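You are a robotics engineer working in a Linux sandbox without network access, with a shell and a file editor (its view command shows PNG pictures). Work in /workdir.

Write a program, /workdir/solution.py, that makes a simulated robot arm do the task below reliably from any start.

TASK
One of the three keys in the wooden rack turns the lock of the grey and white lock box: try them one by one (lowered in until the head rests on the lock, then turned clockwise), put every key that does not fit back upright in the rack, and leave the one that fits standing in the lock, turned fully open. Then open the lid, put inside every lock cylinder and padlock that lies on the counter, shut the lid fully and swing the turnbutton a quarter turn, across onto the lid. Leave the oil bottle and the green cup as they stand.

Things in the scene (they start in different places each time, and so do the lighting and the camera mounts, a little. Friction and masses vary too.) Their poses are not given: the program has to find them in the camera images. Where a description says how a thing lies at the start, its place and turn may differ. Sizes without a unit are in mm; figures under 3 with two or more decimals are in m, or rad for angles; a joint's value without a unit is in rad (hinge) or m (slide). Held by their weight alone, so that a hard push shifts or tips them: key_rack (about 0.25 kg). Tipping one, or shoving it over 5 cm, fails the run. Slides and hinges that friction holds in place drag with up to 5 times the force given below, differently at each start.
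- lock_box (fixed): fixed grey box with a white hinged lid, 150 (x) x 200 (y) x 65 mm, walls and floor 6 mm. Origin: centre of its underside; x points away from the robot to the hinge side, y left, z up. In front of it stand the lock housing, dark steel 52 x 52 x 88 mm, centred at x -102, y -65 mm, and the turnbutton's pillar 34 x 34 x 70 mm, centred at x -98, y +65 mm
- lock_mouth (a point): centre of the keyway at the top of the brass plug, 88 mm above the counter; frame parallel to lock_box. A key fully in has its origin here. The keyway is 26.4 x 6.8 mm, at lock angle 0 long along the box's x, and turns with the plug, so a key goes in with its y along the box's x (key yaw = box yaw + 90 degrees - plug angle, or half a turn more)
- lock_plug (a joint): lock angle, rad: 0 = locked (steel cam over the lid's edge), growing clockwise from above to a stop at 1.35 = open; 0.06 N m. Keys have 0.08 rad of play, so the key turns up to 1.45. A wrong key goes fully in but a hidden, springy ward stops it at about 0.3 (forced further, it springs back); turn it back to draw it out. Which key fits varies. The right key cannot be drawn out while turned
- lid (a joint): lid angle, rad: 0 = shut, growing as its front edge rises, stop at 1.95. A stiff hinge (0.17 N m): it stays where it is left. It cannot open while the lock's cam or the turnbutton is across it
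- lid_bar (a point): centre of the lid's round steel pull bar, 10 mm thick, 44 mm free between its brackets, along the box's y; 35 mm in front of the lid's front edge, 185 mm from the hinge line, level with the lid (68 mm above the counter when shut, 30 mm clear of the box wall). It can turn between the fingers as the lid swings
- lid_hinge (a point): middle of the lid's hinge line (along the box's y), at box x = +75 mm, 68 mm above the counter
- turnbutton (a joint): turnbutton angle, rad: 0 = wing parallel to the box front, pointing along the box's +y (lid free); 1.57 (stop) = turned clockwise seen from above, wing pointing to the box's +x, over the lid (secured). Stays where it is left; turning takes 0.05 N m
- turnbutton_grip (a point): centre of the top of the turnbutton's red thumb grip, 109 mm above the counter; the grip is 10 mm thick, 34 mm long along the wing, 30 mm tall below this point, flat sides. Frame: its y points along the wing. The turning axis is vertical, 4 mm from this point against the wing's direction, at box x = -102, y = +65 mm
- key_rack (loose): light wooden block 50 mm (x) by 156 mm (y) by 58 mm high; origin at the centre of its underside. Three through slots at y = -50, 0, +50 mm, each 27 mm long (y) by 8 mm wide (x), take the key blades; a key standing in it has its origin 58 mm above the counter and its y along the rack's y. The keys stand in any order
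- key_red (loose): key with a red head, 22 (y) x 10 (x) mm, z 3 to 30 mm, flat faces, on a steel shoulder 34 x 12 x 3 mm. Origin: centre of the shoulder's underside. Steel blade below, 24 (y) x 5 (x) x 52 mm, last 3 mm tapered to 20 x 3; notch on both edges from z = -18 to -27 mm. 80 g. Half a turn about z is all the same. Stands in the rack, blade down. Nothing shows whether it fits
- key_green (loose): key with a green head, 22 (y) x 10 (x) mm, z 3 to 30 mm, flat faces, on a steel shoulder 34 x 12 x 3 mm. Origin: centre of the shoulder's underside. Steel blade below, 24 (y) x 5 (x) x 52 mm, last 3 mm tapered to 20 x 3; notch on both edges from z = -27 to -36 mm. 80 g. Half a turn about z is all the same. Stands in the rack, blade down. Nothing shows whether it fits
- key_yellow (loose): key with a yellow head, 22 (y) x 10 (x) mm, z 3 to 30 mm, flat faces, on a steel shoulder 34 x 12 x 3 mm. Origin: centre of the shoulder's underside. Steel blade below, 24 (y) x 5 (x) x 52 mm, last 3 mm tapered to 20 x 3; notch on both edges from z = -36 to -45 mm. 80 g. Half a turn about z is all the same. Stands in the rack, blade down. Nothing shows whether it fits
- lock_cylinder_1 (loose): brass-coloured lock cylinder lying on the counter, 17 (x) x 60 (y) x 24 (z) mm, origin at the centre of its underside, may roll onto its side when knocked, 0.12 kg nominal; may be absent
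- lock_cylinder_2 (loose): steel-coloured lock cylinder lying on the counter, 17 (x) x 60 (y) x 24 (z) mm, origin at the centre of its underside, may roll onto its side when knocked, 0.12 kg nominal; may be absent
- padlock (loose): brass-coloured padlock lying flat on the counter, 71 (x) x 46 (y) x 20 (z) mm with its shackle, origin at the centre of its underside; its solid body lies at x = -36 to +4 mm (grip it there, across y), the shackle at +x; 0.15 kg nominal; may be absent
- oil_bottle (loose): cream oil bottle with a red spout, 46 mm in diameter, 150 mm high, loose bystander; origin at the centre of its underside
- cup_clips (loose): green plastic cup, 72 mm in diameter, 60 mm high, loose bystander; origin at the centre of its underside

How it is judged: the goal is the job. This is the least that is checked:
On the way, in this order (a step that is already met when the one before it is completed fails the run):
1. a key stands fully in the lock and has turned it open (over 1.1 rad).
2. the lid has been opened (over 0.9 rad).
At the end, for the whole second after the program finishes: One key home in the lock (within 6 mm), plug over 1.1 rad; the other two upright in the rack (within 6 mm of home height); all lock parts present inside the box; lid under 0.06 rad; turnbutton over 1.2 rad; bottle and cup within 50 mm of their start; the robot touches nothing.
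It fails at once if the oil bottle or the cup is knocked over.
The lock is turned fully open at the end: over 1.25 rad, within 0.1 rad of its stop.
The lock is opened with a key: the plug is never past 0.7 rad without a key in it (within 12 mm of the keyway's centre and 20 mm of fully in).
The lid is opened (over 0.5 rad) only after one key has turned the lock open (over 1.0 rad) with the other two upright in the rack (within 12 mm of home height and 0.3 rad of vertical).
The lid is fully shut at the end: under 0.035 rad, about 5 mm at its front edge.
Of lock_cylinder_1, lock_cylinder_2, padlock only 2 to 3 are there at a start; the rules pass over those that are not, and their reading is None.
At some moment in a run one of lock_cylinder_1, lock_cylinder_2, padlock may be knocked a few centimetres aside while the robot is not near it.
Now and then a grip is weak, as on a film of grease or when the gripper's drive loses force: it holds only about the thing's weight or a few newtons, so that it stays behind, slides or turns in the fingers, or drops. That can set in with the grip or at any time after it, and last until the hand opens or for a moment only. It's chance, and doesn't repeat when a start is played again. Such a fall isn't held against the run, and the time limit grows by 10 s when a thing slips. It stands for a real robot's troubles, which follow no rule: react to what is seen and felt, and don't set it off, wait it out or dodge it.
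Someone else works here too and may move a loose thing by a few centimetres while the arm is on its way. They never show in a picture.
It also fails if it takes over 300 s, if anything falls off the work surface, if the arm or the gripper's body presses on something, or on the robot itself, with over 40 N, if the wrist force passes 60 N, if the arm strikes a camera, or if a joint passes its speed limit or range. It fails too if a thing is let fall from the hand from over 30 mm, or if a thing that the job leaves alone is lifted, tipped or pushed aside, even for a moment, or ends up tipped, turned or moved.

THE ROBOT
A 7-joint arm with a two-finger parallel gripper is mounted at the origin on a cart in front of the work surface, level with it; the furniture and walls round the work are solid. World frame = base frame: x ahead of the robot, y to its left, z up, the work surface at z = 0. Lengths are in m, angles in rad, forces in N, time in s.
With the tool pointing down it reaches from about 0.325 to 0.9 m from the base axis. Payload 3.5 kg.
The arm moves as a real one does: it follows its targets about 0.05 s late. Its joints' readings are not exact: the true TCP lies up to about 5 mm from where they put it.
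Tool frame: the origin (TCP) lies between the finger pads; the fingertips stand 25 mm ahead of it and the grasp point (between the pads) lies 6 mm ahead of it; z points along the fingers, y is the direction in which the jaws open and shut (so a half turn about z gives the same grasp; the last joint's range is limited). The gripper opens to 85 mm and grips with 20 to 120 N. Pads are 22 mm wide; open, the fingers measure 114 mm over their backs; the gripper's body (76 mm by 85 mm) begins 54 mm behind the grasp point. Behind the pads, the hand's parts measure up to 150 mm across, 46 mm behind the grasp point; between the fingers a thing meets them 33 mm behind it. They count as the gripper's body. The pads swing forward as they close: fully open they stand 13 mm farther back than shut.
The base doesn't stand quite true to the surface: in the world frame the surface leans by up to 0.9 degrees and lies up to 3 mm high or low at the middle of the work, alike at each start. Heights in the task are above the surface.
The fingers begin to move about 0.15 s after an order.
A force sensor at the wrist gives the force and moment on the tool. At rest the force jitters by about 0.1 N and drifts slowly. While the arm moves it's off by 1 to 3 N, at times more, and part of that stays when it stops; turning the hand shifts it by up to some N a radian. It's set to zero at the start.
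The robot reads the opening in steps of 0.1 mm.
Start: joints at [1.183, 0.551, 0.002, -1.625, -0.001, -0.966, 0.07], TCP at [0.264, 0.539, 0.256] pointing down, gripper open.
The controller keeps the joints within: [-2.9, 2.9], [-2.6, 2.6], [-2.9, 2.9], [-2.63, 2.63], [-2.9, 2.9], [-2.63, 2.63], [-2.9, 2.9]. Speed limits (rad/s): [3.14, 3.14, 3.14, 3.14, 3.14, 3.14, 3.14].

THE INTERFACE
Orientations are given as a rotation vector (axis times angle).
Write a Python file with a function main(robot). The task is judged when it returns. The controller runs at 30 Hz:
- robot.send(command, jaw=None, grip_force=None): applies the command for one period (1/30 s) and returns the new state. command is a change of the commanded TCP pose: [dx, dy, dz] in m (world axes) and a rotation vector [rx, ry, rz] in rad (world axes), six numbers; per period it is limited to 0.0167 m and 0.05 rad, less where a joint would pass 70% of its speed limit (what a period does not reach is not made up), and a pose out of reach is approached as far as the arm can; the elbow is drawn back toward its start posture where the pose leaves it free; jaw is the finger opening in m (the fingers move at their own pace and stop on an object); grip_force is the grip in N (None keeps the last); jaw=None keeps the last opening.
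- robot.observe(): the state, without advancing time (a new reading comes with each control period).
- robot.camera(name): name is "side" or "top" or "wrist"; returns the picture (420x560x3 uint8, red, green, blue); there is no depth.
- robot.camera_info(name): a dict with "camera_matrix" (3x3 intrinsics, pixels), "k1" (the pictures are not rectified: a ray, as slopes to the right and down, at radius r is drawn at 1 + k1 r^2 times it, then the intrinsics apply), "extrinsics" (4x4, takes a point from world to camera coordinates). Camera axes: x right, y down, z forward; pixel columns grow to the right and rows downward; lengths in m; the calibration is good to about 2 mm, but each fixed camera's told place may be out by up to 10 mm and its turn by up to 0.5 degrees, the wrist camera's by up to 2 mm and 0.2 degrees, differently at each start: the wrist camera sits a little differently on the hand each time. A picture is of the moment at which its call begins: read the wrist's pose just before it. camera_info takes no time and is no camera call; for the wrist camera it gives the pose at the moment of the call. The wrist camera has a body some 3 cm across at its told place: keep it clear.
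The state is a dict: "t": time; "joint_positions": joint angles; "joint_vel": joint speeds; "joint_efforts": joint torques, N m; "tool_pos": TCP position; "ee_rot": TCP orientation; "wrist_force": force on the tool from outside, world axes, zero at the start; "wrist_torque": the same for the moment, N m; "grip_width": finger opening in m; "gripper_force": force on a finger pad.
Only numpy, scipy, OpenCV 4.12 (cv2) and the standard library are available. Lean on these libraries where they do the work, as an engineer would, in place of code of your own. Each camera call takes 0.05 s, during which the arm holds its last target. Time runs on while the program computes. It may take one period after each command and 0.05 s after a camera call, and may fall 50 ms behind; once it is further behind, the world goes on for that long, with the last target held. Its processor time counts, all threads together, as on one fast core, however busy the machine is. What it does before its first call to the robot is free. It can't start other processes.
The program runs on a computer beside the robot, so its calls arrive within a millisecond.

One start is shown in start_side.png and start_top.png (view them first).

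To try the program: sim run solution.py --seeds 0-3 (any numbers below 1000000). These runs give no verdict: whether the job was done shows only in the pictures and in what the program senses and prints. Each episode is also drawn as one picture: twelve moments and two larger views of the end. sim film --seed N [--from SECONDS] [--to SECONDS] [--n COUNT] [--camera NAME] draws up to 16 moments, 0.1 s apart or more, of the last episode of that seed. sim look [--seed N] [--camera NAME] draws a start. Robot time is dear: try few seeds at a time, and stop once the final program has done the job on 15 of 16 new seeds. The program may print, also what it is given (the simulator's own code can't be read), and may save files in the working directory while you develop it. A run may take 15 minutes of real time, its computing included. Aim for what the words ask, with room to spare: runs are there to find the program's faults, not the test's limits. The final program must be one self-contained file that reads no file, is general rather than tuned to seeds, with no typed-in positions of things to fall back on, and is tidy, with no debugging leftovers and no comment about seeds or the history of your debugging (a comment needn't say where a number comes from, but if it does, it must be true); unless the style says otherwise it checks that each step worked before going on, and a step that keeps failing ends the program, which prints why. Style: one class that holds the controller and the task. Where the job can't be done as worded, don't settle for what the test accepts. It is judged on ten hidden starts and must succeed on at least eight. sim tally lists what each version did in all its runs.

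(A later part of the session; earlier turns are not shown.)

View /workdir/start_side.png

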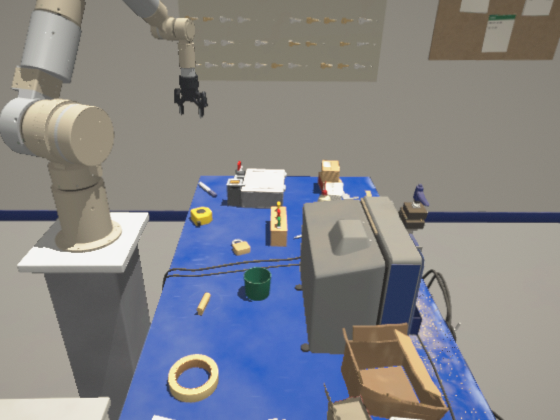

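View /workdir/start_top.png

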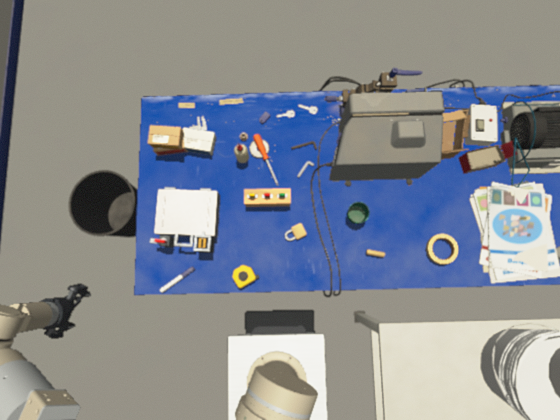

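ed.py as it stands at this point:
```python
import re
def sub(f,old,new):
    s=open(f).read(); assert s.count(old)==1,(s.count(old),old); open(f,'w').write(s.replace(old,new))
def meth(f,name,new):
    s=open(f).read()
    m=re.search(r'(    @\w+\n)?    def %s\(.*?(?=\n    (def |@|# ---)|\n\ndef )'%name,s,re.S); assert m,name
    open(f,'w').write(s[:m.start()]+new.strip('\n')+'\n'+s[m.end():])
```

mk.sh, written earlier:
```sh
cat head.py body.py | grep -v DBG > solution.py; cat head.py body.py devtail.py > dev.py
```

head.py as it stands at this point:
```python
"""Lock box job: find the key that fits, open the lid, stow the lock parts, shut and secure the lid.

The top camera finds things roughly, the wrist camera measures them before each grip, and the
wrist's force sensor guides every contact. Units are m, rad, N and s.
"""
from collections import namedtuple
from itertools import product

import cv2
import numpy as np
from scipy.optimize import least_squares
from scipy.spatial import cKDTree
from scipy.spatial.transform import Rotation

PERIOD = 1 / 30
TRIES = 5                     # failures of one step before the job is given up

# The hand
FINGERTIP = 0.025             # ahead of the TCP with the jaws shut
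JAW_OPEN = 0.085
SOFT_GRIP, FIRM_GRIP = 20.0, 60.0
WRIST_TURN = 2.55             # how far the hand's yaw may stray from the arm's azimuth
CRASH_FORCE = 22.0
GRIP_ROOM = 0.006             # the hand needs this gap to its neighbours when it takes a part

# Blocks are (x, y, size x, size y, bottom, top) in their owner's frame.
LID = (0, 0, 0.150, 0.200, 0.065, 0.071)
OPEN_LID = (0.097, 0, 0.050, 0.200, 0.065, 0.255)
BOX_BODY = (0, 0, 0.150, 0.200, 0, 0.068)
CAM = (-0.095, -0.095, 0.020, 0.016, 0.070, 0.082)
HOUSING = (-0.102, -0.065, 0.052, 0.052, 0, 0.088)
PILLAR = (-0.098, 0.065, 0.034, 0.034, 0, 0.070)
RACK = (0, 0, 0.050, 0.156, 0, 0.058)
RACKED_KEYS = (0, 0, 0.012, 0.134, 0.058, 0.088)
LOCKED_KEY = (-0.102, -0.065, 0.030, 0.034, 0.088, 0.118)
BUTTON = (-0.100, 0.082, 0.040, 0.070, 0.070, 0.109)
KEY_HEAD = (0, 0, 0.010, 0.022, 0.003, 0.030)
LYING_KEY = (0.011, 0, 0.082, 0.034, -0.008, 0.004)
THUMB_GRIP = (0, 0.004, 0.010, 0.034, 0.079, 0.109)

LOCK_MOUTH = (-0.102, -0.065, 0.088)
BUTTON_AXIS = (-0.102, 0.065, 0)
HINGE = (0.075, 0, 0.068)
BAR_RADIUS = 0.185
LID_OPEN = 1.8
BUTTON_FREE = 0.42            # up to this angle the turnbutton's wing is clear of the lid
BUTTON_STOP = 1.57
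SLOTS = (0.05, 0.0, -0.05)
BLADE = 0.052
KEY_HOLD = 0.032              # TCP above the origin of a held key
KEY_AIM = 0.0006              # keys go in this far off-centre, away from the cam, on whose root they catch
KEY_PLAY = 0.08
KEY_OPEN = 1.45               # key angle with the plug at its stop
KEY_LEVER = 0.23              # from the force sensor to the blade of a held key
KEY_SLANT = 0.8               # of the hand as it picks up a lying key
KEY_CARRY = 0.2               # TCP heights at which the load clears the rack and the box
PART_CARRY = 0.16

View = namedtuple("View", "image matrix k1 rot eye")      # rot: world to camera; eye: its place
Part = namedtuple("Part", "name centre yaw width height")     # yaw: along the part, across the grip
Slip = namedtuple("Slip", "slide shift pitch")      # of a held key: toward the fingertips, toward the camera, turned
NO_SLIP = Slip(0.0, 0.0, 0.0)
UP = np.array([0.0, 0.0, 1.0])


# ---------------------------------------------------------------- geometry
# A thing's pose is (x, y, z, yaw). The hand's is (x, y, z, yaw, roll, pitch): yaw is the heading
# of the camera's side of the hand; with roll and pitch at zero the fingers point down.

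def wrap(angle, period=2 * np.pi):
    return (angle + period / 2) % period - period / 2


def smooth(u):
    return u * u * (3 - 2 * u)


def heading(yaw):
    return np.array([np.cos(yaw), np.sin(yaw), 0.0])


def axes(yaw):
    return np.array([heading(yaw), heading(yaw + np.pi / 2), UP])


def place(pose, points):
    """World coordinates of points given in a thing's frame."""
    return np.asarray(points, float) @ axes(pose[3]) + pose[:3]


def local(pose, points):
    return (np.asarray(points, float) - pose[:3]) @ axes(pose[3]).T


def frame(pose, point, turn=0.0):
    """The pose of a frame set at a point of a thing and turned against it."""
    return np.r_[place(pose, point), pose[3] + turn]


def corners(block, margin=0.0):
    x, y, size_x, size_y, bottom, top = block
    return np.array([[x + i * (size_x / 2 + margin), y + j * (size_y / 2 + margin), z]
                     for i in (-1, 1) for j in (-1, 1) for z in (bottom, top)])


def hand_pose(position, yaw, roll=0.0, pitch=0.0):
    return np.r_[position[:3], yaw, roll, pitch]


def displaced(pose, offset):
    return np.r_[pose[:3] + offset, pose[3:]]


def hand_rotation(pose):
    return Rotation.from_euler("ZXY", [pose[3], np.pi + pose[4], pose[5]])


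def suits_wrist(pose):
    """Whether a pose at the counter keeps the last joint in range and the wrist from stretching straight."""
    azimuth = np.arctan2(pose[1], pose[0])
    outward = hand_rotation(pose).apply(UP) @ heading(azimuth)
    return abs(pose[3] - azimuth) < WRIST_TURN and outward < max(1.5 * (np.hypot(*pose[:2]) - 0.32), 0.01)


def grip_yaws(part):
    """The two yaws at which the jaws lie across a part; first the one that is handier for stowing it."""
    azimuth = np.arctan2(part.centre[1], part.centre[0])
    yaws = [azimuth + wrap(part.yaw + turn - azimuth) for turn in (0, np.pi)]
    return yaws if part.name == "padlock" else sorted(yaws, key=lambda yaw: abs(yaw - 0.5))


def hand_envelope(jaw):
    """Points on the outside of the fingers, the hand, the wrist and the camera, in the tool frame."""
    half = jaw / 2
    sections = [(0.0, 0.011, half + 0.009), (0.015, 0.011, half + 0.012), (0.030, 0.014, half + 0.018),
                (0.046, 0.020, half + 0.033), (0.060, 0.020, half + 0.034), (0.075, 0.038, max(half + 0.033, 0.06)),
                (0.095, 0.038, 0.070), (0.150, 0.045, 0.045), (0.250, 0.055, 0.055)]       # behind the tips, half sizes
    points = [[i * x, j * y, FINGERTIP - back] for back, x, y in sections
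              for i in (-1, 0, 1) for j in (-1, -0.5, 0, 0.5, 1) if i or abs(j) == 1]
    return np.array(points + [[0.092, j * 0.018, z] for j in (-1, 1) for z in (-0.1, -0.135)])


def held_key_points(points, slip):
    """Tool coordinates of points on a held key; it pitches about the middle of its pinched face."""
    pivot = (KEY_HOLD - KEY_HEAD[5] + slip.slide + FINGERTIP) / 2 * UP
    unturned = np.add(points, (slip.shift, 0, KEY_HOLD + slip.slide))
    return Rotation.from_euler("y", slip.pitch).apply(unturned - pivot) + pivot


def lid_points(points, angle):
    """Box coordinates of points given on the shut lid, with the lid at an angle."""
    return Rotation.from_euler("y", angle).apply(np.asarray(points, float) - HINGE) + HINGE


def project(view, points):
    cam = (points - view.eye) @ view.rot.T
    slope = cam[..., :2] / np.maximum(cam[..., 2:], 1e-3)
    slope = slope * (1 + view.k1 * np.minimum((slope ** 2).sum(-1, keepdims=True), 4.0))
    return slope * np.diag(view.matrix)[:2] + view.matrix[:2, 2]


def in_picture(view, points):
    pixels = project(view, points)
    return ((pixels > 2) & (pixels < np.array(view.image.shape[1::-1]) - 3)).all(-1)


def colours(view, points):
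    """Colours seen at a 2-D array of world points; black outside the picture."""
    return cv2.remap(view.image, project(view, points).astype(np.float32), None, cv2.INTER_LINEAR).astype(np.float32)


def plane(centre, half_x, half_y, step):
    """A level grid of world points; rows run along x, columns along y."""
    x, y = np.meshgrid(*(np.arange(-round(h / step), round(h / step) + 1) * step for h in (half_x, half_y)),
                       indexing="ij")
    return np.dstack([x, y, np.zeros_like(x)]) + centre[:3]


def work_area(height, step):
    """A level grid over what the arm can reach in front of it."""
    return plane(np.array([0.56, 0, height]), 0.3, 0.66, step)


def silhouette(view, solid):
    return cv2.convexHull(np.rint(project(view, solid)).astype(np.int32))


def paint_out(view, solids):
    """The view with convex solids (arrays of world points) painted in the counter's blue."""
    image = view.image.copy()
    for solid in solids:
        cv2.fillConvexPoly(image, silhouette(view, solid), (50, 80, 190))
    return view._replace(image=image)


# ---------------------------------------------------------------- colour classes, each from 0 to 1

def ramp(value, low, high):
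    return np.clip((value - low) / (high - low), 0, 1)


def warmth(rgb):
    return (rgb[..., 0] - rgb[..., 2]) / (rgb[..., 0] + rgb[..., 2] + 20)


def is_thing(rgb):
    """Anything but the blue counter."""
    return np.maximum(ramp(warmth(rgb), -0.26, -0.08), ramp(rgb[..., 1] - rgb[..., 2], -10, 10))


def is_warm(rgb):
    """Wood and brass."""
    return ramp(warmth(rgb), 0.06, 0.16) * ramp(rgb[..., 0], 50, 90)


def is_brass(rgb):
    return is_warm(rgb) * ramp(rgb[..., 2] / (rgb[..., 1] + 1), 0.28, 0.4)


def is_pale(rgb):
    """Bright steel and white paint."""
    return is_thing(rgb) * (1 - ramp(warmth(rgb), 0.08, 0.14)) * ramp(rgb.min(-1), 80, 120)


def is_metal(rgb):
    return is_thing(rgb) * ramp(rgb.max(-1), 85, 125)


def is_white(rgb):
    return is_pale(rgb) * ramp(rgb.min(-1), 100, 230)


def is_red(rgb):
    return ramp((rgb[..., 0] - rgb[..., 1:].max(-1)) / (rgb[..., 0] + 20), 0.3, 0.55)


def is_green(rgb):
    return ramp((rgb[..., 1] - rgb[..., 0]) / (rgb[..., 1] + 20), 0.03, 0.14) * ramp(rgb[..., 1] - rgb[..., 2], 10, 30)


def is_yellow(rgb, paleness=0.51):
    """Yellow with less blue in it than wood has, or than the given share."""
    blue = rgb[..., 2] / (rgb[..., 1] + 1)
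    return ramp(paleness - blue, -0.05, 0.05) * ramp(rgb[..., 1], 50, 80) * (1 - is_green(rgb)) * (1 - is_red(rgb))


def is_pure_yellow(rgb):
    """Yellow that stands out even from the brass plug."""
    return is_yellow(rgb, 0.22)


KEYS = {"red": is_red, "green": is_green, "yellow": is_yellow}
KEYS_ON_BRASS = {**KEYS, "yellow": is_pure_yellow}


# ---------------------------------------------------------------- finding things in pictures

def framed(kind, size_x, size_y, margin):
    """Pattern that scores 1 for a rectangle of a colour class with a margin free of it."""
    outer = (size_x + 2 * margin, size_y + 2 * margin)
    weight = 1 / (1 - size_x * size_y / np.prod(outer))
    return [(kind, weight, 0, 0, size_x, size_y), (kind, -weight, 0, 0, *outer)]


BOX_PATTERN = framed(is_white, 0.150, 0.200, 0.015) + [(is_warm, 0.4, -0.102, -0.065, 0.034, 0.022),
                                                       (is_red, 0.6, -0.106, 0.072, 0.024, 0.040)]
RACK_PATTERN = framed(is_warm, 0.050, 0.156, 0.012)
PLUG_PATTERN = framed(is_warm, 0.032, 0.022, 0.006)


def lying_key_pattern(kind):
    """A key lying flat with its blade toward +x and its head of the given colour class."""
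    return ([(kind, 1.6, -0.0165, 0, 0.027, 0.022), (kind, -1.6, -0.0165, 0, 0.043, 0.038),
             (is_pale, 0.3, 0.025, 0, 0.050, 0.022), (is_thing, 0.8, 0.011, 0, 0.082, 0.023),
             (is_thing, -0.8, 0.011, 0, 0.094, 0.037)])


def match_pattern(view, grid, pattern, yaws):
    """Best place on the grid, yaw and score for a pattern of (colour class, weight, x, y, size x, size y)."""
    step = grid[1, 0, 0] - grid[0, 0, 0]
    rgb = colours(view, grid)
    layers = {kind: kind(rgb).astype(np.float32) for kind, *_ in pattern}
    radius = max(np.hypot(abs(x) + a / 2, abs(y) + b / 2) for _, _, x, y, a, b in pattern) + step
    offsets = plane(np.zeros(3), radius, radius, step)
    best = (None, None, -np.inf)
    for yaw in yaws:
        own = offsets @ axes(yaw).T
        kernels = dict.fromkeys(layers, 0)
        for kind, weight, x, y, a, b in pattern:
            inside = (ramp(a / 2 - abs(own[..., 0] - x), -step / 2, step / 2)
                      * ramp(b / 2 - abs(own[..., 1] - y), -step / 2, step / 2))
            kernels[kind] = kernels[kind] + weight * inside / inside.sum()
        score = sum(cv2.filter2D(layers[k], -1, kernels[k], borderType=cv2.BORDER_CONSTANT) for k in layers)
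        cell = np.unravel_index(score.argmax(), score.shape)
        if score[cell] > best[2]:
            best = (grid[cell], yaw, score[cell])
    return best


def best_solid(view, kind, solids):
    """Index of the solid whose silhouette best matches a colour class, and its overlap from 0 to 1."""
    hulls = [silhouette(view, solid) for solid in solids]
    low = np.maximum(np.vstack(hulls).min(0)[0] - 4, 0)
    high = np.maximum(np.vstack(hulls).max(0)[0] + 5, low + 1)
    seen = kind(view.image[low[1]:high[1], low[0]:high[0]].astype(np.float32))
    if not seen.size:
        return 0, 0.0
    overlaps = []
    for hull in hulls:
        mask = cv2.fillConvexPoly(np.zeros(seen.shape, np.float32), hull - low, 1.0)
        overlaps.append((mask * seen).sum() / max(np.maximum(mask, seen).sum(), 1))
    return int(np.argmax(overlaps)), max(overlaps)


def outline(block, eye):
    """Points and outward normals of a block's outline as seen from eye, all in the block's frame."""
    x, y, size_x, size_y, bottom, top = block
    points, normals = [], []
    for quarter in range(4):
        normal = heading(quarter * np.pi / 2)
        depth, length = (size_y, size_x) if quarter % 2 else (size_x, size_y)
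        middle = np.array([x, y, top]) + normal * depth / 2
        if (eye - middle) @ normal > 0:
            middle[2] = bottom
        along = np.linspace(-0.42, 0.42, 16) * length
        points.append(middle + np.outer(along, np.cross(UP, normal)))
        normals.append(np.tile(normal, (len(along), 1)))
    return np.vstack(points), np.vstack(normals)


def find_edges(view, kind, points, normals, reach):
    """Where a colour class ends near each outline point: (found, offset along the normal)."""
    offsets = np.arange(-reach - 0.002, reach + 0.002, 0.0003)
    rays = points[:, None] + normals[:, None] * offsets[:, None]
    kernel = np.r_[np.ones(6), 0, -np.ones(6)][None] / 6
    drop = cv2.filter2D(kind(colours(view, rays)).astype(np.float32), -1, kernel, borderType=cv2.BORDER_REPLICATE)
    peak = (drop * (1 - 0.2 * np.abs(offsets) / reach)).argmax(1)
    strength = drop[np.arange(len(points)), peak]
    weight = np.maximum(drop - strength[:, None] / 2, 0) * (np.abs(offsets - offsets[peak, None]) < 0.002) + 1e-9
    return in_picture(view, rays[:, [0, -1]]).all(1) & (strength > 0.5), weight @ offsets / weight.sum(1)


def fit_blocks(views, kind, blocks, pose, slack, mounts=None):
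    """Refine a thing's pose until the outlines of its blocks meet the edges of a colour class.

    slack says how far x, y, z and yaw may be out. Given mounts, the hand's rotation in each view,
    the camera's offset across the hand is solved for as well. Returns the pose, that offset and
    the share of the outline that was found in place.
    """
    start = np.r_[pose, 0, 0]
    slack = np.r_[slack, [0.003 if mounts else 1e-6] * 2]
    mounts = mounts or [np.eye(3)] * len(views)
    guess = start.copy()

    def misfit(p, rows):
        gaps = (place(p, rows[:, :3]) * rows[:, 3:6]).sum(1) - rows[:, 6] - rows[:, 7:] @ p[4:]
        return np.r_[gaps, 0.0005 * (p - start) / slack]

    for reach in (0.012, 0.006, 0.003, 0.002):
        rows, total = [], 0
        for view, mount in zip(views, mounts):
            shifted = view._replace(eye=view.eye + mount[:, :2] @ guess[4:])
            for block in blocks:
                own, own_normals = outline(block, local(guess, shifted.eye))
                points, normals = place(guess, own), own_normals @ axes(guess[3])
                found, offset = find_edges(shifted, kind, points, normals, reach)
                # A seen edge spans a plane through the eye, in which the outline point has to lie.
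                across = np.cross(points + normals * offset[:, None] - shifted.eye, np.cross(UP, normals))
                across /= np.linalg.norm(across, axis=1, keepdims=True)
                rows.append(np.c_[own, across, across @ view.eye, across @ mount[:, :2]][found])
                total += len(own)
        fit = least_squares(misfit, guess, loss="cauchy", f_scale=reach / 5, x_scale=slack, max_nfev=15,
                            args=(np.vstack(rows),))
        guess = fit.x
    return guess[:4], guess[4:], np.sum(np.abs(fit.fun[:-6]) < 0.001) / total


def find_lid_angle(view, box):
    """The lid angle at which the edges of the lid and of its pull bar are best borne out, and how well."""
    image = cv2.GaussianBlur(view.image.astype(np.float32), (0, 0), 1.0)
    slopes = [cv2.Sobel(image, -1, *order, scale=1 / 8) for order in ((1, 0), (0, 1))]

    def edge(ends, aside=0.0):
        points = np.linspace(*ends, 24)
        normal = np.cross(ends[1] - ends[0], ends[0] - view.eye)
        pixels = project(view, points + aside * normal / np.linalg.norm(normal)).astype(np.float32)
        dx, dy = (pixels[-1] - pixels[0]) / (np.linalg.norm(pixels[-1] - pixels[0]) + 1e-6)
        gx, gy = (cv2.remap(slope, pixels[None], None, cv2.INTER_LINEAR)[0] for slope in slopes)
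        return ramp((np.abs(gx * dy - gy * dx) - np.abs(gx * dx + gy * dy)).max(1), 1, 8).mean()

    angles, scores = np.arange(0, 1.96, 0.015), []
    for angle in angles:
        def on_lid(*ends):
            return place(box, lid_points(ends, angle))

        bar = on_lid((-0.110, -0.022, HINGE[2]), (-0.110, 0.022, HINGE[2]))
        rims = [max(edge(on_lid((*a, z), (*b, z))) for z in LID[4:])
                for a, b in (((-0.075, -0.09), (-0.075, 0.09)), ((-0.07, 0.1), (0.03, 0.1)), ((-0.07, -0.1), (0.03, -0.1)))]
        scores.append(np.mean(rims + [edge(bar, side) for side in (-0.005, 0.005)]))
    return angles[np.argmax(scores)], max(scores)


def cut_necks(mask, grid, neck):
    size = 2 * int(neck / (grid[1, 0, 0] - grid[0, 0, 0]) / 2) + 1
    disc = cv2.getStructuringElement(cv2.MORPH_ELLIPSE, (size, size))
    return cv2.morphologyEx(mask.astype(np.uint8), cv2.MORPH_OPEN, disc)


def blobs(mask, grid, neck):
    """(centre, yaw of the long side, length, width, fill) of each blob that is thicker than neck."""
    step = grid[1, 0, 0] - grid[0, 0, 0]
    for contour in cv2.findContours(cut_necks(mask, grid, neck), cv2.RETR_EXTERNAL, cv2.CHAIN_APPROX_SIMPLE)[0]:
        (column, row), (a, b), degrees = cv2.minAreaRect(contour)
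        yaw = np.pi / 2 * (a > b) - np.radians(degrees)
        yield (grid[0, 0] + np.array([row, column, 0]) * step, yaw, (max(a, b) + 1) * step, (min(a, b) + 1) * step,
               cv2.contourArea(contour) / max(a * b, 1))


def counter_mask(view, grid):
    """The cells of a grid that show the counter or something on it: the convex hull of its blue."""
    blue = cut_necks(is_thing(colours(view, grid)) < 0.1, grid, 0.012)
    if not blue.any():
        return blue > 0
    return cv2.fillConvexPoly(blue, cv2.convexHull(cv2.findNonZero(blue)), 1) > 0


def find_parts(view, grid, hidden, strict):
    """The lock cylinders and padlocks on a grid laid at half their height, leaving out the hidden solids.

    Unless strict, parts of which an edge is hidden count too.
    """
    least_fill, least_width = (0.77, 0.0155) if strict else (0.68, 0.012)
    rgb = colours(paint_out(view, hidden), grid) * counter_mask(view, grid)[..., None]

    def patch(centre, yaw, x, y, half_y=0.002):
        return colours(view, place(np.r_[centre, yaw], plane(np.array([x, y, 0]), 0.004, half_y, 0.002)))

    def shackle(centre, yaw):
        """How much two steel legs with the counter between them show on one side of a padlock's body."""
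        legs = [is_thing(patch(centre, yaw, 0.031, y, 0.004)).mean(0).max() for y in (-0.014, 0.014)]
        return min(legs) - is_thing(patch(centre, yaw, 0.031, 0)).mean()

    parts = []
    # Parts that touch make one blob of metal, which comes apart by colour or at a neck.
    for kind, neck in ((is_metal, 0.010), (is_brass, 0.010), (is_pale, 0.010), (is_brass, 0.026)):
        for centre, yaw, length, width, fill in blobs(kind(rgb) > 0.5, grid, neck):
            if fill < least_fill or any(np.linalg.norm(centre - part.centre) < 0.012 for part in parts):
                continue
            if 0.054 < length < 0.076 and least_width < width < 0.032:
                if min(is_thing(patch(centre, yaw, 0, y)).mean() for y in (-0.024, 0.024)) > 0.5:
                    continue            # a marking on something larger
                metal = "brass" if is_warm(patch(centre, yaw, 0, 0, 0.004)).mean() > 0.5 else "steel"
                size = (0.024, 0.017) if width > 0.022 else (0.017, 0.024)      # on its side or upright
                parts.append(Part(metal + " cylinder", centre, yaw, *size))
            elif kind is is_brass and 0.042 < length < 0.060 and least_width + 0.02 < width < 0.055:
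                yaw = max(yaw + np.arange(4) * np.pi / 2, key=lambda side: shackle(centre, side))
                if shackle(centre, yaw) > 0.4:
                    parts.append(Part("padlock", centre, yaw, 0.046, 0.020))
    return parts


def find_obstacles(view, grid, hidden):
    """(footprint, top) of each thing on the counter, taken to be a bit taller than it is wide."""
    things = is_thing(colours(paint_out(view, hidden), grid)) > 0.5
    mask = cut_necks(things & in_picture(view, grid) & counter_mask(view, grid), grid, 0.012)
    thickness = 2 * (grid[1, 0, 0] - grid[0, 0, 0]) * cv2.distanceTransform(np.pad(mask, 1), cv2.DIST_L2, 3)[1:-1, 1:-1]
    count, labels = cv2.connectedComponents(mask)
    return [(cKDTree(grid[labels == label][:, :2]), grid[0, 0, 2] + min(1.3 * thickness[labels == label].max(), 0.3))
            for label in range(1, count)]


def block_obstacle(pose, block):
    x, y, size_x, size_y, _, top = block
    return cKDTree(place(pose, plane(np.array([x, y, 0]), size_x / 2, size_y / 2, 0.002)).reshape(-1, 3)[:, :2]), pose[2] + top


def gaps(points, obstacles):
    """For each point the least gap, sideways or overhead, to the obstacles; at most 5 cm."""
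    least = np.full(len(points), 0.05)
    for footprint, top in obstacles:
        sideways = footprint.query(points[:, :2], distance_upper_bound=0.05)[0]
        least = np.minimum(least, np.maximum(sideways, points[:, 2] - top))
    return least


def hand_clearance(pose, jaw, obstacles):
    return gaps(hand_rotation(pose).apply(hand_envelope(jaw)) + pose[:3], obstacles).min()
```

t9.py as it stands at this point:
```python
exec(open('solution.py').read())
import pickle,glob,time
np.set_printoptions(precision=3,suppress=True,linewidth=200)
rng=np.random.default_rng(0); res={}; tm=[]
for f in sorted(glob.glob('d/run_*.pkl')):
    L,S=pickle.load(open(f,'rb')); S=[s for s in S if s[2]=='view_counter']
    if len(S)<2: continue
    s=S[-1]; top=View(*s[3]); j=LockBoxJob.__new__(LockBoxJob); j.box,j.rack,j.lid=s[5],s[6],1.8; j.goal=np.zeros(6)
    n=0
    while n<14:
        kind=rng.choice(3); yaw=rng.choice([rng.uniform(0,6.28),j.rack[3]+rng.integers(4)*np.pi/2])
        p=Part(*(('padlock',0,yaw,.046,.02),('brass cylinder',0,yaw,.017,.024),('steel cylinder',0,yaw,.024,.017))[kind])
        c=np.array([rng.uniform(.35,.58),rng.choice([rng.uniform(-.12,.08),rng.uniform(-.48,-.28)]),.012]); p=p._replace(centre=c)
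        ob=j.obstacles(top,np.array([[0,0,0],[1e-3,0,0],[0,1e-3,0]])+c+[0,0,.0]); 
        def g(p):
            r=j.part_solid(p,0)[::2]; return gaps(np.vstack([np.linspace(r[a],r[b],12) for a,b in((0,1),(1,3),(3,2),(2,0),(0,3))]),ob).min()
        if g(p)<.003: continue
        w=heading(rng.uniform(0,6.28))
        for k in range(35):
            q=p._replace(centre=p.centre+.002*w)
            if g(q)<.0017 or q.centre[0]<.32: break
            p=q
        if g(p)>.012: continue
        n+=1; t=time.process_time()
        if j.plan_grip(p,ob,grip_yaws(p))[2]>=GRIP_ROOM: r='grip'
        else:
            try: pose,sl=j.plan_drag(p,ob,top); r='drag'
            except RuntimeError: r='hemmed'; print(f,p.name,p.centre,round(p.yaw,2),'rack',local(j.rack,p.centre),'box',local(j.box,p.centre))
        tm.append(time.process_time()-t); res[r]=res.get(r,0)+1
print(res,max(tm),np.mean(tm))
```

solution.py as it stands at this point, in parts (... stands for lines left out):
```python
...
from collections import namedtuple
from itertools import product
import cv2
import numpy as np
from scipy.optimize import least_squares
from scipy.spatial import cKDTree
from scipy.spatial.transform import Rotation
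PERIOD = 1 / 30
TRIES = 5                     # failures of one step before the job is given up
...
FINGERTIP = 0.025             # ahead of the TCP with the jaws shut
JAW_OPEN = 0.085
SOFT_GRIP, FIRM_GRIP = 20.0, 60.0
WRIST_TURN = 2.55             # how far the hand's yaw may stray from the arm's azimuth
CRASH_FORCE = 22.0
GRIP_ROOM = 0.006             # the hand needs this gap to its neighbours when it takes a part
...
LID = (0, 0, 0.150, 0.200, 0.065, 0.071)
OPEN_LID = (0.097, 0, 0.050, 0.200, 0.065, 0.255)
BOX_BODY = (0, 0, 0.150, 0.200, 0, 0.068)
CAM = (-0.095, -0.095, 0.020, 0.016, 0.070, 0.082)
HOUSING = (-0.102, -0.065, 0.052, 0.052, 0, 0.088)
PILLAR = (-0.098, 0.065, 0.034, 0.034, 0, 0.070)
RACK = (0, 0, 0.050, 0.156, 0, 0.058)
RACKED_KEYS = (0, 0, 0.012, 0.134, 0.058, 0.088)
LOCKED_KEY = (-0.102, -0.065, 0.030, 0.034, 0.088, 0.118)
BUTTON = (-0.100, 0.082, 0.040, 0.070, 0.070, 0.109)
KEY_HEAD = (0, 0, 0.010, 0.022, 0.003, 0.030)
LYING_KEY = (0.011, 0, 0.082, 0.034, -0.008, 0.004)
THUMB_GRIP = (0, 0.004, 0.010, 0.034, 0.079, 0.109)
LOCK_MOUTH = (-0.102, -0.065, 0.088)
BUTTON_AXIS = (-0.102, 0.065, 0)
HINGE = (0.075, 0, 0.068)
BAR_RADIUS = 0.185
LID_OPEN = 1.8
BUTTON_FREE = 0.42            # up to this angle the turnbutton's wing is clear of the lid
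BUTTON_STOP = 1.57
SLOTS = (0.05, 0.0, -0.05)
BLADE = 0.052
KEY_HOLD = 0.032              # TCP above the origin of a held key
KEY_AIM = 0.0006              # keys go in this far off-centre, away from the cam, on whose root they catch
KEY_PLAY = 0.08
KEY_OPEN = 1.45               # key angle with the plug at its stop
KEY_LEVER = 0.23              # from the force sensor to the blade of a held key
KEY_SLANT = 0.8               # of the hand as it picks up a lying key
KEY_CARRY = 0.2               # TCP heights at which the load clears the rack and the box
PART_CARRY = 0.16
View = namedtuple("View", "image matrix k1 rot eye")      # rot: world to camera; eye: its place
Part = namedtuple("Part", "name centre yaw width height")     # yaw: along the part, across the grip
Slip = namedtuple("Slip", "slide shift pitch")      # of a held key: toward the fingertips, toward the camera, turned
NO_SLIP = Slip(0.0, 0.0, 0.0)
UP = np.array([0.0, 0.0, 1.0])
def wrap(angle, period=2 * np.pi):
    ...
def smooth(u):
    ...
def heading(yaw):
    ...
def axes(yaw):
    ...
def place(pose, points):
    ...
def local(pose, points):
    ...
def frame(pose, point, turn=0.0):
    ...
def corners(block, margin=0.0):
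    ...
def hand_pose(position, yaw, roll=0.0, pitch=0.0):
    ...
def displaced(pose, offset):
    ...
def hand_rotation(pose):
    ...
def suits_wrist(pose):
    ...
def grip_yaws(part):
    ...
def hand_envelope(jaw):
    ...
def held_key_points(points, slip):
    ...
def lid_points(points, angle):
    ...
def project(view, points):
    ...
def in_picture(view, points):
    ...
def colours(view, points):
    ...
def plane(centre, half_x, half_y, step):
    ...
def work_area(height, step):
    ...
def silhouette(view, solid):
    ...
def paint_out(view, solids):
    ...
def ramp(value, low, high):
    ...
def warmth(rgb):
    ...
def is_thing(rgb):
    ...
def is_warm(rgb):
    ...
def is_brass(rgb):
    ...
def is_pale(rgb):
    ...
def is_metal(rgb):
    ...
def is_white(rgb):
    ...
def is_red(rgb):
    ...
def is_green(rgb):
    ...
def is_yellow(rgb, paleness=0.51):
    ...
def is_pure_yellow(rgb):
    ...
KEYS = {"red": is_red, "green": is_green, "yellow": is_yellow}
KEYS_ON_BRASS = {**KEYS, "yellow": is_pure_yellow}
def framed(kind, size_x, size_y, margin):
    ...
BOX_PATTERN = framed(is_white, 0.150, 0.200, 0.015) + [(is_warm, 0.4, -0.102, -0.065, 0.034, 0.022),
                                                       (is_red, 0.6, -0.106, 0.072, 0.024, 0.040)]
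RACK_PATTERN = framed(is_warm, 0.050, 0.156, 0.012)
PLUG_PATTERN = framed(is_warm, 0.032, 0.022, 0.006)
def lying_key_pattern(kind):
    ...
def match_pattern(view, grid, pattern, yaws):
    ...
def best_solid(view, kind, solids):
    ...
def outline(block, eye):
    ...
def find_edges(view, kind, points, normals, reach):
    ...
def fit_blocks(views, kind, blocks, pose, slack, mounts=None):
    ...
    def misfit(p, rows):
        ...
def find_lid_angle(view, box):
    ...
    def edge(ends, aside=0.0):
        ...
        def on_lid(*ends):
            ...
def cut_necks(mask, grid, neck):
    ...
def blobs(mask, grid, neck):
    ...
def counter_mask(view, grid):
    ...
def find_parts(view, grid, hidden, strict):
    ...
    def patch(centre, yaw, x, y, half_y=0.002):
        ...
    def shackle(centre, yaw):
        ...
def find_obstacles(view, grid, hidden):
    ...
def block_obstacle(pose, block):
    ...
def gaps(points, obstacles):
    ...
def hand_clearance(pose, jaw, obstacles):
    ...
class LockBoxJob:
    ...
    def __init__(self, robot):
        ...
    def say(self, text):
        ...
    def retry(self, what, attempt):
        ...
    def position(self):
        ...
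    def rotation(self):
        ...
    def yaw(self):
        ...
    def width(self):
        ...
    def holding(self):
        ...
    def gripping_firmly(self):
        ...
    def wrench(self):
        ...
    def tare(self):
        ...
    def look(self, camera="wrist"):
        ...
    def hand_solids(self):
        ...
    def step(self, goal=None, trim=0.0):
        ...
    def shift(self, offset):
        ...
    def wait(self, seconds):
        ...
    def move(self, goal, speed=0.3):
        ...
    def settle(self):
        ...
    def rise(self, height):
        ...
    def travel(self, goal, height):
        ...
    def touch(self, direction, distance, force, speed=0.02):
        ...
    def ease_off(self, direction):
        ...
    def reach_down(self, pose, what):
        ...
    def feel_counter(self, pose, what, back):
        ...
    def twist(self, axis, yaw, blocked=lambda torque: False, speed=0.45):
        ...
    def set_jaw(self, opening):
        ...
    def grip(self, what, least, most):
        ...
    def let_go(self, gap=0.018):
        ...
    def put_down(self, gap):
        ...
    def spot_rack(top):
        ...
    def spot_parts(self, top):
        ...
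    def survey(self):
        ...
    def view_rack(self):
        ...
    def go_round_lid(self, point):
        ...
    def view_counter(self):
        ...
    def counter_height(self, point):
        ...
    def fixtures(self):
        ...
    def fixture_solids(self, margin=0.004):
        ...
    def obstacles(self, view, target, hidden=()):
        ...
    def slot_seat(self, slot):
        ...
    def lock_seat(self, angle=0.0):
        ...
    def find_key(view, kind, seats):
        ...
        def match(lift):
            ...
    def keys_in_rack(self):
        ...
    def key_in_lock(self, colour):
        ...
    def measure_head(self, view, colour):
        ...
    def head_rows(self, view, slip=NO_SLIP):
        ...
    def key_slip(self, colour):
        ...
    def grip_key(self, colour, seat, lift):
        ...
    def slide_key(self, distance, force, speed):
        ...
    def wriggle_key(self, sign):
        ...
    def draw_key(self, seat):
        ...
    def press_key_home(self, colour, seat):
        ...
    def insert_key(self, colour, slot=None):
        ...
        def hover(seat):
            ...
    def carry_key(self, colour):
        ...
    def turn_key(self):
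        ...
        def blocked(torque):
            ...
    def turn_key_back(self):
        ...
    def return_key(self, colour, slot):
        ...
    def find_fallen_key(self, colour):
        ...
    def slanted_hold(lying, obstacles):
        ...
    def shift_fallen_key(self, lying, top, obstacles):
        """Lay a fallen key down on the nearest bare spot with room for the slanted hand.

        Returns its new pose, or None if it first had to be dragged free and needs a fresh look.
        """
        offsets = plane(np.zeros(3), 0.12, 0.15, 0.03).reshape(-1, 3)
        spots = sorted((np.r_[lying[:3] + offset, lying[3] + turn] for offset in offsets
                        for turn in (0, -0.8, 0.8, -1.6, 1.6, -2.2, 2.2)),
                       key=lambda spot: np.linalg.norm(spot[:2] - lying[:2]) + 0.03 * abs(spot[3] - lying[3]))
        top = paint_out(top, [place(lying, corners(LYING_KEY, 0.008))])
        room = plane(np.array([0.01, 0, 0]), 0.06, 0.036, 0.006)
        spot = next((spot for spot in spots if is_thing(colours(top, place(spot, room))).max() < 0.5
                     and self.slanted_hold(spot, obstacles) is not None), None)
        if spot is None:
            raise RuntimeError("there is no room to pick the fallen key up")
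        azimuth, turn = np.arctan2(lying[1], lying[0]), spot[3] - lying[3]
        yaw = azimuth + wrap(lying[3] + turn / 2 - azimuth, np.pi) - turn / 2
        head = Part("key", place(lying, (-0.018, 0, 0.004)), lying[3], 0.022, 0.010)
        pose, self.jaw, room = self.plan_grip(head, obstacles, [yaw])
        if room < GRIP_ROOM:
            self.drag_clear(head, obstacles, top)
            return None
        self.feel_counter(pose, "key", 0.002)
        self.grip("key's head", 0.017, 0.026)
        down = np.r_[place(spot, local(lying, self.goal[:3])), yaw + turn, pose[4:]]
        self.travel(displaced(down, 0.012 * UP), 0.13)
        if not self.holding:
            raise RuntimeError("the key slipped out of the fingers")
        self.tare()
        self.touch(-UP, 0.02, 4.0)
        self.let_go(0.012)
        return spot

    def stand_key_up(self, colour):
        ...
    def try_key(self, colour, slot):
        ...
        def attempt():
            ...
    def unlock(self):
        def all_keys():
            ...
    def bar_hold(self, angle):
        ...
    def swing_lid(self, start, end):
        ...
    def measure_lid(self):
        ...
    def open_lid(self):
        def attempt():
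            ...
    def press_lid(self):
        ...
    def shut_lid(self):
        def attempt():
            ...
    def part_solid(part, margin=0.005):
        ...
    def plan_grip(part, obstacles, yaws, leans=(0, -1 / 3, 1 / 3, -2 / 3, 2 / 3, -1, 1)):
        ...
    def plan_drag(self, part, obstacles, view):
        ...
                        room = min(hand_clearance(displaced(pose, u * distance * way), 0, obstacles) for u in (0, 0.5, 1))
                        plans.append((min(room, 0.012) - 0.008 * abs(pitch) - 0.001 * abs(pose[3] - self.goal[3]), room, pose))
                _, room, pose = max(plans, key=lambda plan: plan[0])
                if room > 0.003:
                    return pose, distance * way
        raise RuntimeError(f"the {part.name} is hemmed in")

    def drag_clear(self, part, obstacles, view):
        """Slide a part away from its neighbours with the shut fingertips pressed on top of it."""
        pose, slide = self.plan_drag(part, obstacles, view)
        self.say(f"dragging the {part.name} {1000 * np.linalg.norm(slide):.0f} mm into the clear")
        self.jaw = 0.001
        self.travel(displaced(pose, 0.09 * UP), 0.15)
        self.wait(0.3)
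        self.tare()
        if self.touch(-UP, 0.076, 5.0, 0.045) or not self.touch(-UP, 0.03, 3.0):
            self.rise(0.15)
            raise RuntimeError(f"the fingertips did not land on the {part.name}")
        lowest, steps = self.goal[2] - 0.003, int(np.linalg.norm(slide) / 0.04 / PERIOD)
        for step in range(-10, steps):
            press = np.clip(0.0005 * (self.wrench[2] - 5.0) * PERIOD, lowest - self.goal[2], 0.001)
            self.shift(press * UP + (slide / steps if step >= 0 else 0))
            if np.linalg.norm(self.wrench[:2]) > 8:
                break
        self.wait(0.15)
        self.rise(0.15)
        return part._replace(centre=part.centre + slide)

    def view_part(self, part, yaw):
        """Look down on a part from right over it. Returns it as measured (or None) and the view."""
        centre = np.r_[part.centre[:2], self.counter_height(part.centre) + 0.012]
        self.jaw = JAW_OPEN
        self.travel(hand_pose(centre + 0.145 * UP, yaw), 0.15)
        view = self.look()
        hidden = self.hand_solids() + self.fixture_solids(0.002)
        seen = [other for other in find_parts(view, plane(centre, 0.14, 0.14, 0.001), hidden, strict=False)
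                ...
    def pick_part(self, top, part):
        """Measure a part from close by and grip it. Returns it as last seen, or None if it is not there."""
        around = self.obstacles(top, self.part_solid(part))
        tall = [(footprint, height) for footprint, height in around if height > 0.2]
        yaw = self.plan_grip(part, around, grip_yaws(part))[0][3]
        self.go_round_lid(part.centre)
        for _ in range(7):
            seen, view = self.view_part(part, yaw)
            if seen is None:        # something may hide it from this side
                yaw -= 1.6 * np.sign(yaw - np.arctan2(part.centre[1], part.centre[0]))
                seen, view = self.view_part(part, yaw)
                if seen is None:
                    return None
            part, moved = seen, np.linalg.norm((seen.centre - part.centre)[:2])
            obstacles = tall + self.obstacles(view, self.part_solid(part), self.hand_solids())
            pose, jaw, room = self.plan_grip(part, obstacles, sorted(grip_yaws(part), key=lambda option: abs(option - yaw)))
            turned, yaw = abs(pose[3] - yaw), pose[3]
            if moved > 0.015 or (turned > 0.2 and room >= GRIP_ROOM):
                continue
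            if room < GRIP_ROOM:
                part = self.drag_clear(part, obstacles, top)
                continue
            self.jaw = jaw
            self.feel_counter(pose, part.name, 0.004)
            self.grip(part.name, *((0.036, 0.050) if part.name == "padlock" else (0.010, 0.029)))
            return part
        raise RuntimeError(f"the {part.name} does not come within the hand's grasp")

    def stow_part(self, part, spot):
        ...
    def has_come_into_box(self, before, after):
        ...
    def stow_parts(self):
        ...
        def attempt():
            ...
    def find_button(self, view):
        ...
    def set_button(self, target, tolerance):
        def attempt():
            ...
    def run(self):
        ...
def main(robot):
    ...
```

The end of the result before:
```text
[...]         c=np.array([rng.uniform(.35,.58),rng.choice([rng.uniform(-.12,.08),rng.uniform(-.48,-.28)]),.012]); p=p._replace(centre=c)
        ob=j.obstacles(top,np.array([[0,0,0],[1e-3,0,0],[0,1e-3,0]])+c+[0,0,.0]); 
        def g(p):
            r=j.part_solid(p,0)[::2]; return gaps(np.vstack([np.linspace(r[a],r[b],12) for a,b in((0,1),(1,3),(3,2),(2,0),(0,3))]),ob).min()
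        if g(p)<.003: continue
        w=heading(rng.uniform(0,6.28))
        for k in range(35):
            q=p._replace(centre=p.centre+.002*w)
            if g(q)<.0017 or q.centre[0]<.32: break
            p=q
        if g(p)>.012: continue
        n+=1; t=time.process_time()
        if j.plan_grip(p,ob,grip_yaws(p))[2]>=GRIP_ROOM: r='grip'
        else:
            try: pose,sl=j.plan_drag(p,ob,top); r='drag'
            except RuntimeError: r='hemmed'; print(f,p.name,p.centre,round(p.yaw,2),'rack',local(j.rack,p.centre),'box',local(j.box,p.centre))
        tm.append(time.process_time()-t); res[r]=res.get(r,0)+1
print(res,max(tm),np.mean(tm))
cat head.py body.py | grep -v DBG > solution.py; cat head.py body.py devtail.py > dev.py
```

```bash
cd /workdir && cat > p.py <<'EOF'
from ed import *
meth('body.py','plan_drag','''    def pressing_poses(self, part, obstacles):
        """The handiest free poses of the shut hand with its tips on top of a part, best first."""
        plans = []
        for aside, turn, pitch in product((0, -0.005, 0.005), np.arange(-2.4, 2.5, 0.3), (0, -0.2, 0.2, -0.4, 0.4)):
            tip = place(np.r_[part.centre, part.yaw], (0, aside, part.height - 0.012))
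            pose = hand_pose(tip, np.arctan2(tip[1], tip[0]) + turn, 0, pitch)
            pose[:3] -= hand_rotation(pose).apply(FINGERTIP * UP)
            room = hand_clearance(pose, 0, obstacles) if suits_wrist(pose) else 0
            if room > DRAG_ROOM:
                awkward = 0.008 * abs(pitch) + 0.001 * abs(pose[3] - self.goal[3]) + 1.5 * abs(aside)
                plans.append((awkward - min(room, 0.012), pose))
        return [pose for _, pose in sorted(plans, key=lambda plan: plan[0])[:24]]

    def plan_drag(self, part, obstacles, view):
        """A pose for the shut hand and the shortest free slide after which a part can be gripped, or None."""
        poses = self.pressing_poses(part, obstacles)
        rim = self.part_solid(part, -0.004)[::2]
        rim = np.vstack([np.linspace(rim[a], rim[b], 6) for a, b in ((0, 1), (1, 3), (3, 2), (2, 0))])
        counter = plane(part.centre, 0.2, 0.2, 0.005)
        beyond = ~counter_mask(view, counter)
        edge = [(cKDTree(counter[beyond][:, :2]), 1.0)] if beyond.any() else []
        from_edge = min(gaps(rim, edge).min(), 0.03) - 0.001
        touching = np.sum(gaps(rim, obstacles) < 0.0025)
        ways = [heading(part.yaw + turn) for turn in np.arange(16) * np.pi / 8] if poses else []
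        for distance in np.arange(0.01, 0.131, 0.01):
            ways = [way for way in ways if np.sum(gaps(rim + distance * way, obstacles) < 0.0025) <= touching
                    and gaps(rim + distance * way, edge).min() > from_edge]
            touching //= 2
            for slide in distance * np.array(ways):
                moved = part._replace(centre=part.centre + slide)
                if self.plan_grip(moved, obstacles, grip_yaws(part), [0])[2] < GRIP_ROOM + 0.006:
                    continue
                for pose in poses:
                    if all(hand_clearance(displaced(pose, u * slide), 0, obstacles) > DRAG_ROOM for u in (1, 0.5)):
                        return pose, slide
        return None
''')
sub('body.py','''    def drag_clear(self, part, obstacles, view):
        """Slide a part away from its neighbours with the shut fingertips pressed on top of it."""
        pose, slide = self.plan_drag(part, obstacles, view)
''','''    def drag(self, part, pose, slide):
        """Slide a part away from its neighbours with the shut fingertips pressed on top of it."""
        self.say(f"DBG drag {pose} {slide}")
''')
sub('body.py','''        self.rise(0.15)
        return part._replace(centre=part.centre + slide)
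''','''        self.rise(0.15)
        return part._replace(centre=part.centre + slide)

    def make_room(self, part, room, obstacles, view):
        """Drag a part clear if the hand has too little room round it. Returns it as moved, or None if it stays."""
        plan = self.plan_drag(part, obstacles, view) if room < GRIP_ROOM else None
        if plan:
            return self.drag(part, *plan)
        if room < 0.002:
            raise RuntimeError(f"the {part.name} is hemmed in")
        return None
''')
sub('body.py','''        if room < GRIP_ROOM:
            self.drag_clear(head, obstacles, top)
            return None
''','''        if self.make_room(head, room, obstacles, top):
            return None
''')
sub('body.py','''            if room < GRIP_ROOM:
                part = self.drag_clear(part, obstacles, top)
                continue
''','''            dragged = self.make_room(part, room, obstacles, top)
            if dragged:
                part = dragged
                continue
''')
sub('head.py','''GRIP_ROOM = 0.006             # the hand needs this gap to its neighbours when it takes a part
''','''GRIP_ROOM = 0.006             # the hand keeps this gap to its neighbours when it takes a part
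DRAG_ROOM = 0.003             # and this when it drags one
''')
sub('t9.py','''            try: pose,sl=j.plan_drag(p,ob,top); r='drag'
            except RuntimeError:''','''            try: pose,sl=j.plan_drag(p,ob,top); r='drag'
            except TypeError:''')
EOF
python3 p.py && sh mk.sh && python3 t9.py; sed -n '/def open_lid/,/def shut_lid/p' body.py
```

```bash
cd /workdir && sim run dev.py --seeds 11 | grep -v 'DBG find.* 0.0 0.[0678]\|DBG Part\|DBG change\|DBG z\|DBG button'
```

```text
{'drag': 75, 'grip': 37} 0.4922123499999955 0.20368762933035686
    def open_lid(self):
        def attempt():
            start, self.lid = self.lid, None
            self.swing_lid(self.measure_lid() if start is None else start, LID_OPEN)
            self.lid = self.measure_lid()
            if abs(self.lid - LID_OPEN) < 0.12:
                self.lid = LID_OPEN
                return True
            raise RuntimeError(f"the lid stands at {self.lid:.2f} rad")

        self.retry("open the lid", attempt)
        self.say("the lid is open")

    def press_lid(self):
        """Press the lid's front down with the fingertips and check the height at which it stops."""
        shut = hand_pose(place(self.box, (-0.06, 0, LID[5] + FINGERTIP)), self.box[3] + np.pi / 2)
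        self.rise(0.14)
        self.jaw = 0.004
        self.travel(displaced(shut, 0.025 * UP), 0.14)
        self.tare()
        stopped = self.touch(-UP, 0.035, 12.0, 0.015)
        gap = self.position[2] - shut[2]
        self.say(f"DBG lid gap {gap:.4f}")
        self.rise(0.16)
        if not stopped or gap > 0.006:
            raise RuntimeError(f"the lid stops {1000 * gap:.0f} mm from shut")

    def shut_lid(self):
```

```text
seed 11: ran (153.67 s, 1.15 s of it while the program computed)
  peaks (forces smoothed over 0.04 s; joint_speed as a share of its limit): {'wrist_N': 21.8, 'joint_speed': 0.48}; upsets: ['padlock knocked at 25.6 s']
  printed:
    [  8.5 s] the box stands at x 0.581, y 0.264, turned -0.19 rad; on the counter: brass cylinder, padlock
    [ 17.9 s] DBG marks [-0.9802 -2.2292]
    [ 26.9 s] DBG insert left 0.0018 off [-0.0008 -0.    ]
    [ 27.9 s] DBG turn True 0.31 drag 0.29
    [ 27.9 s] the yellow key does not fit
    [ 39.5 s] DBG insert left 0.0005 off [0. 0.]
    [ 47.2 s] DBG marks [-1.9028 -3.7322]
    [ 56.2 s] DBG insert left 0.0023 off [-0.0009  0.0002]
    [ 60.1 s] DBG turn True 1.47 drag 0.30
    [ 60.2 s] the green key fits
    [ 77.0 s] DBG lid 1.800 0.85
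    [ 77.0 s] the lid is open
    [ 78.8 s] DBG rack from top [-0.0017  0.0001  0.      0.0006]
    [ 81.3 s] DBG plan [0.4716 0.0528 0.0254 0.814  0.     0.    ] 0.0004
    [ 81.3 s] DBG drag [ 0.4716  0.0528  0.0434 -0.1884  0.      0.    ] [-0.073  -0.0327  0.    ]
    [ 81.3 s] dragging the padlock 80 mm into the clear
    [ 91.3 s] DBG plan [0.4008 0.0175 0.0321 0.811  0.1681 0.    ] 0.0064
    [ 95.7 s] DBG short -0.0074
    [102.9 s] DBG set down 0.0125 0.044759
    [105.8 s] DBG rack from top [-0.0014  0.0001  0.     -0.0044]
    [105.8 s] the padlock is in the box
    [109.6 s] DBG plan [ 0.3715 -0.2994  0.0309  0.0322  0.      0.    ] 0.0500
    [113.5 s] DBG short -0.0055
    [121.5 s] DBG set down 0.0072 0.014872
    [124.4 s] DBG rack from top [-0.0014  0.0001  0.     -0.0044]
    [124.4 s] the brass cylinder is in the box
    [139.9 s] DBG lid gap 0.0020
    [140.4 s] the lid is shut
    [152.2 s] the turnbutton is across the lid: the job is done
    d/run_5807.pkl
seed 11 drawn, picture: /workdir/pics/film_51_11.png
1 run
```

View /workdir/pics/film_51_11.png

```bash
cd /workdir && python3 -m pyflakes solution.py 2>&1 | head; awk 'length>120{print FILENAME": "FNR": "length}' solution.py; python3 - <<'EOF'
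import ast,re
s=open('solution.py').read(); t=ast.parse(s)
names=[n.name for n in ast.walk(t) if isinstance(n,ast.FunctionDef)]+[x.id for n in t.body if isinstance(n,ast.Assign) for tt in n.targets for x in ast.walk(tt) if isinstance(x,ast.Name)]
print([n for n in names if len(re.findall(r'\b'+n+r'\b',s))<2])
for f in ast.walk(t):
    if isinstance(f,ast.FunctionDef):
        st={x.id for x in ast.walk(f) if isinstance(x,ast.Name) and isinstance(x.ctx,ast.Store)}|{a.arg for a in f.args.args}
        ld={x.id for x in ast.walk(f) if isinstance(x,ast.Name) and isinstance(x.ctx,ast.Load)}
        if st-ld-{'_'}: print(f.name,st-ld)
EOF
wc -l solution.py
```

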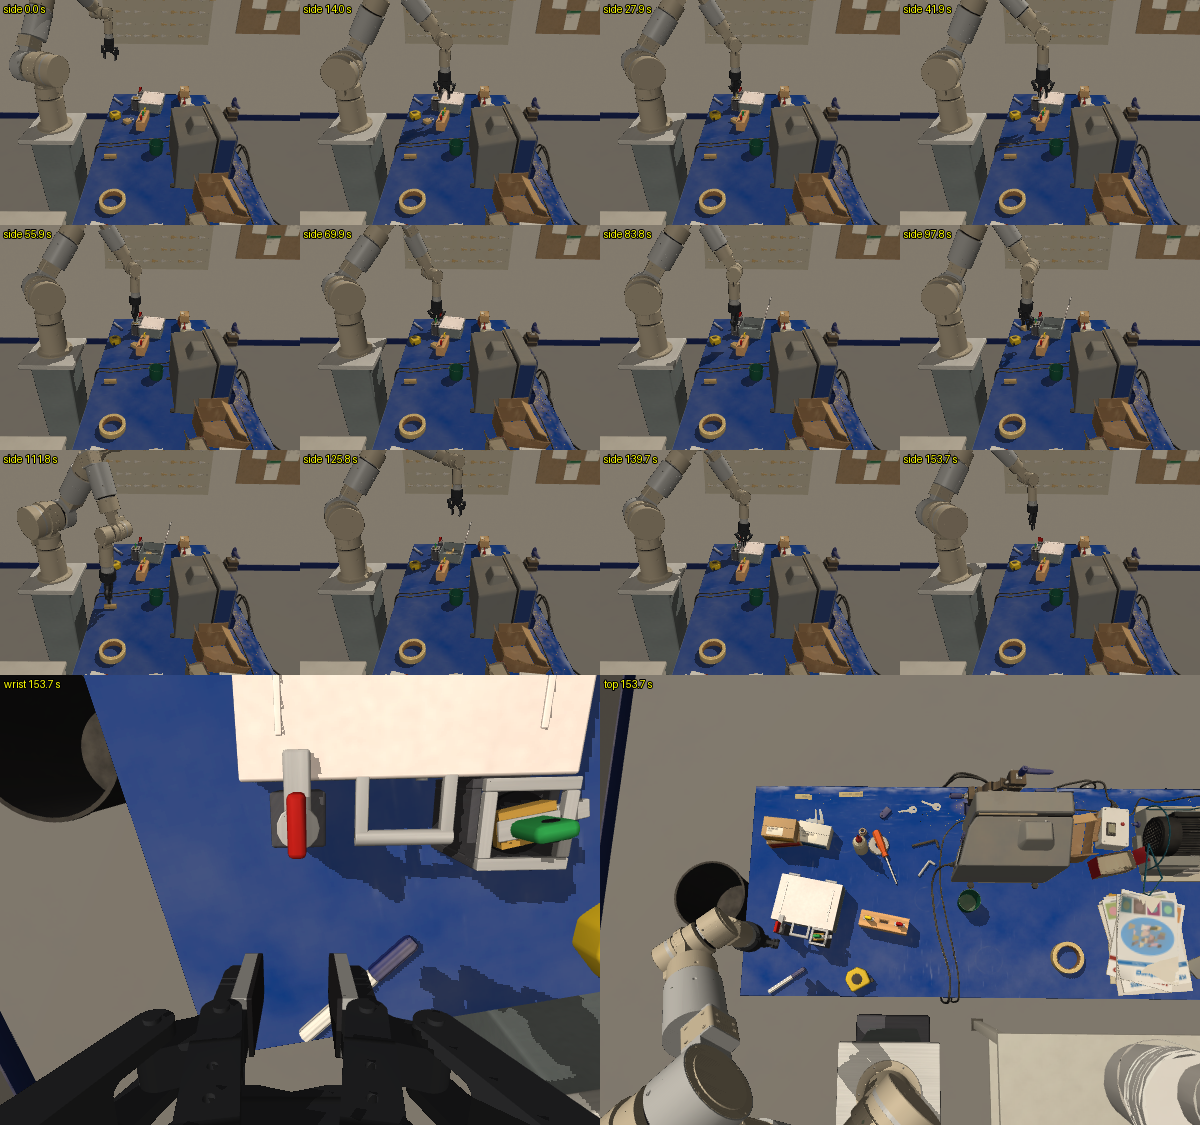

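```text
solution.py: 399: 124
solution.py: 475: 127
solution.py: 859: 126
solution.py: 1042: 121
solution.py: 1288: 127
solution.py: 1397: 124
solution.py: 1446: 124
['main', '__init__']
1523 solution.py
```

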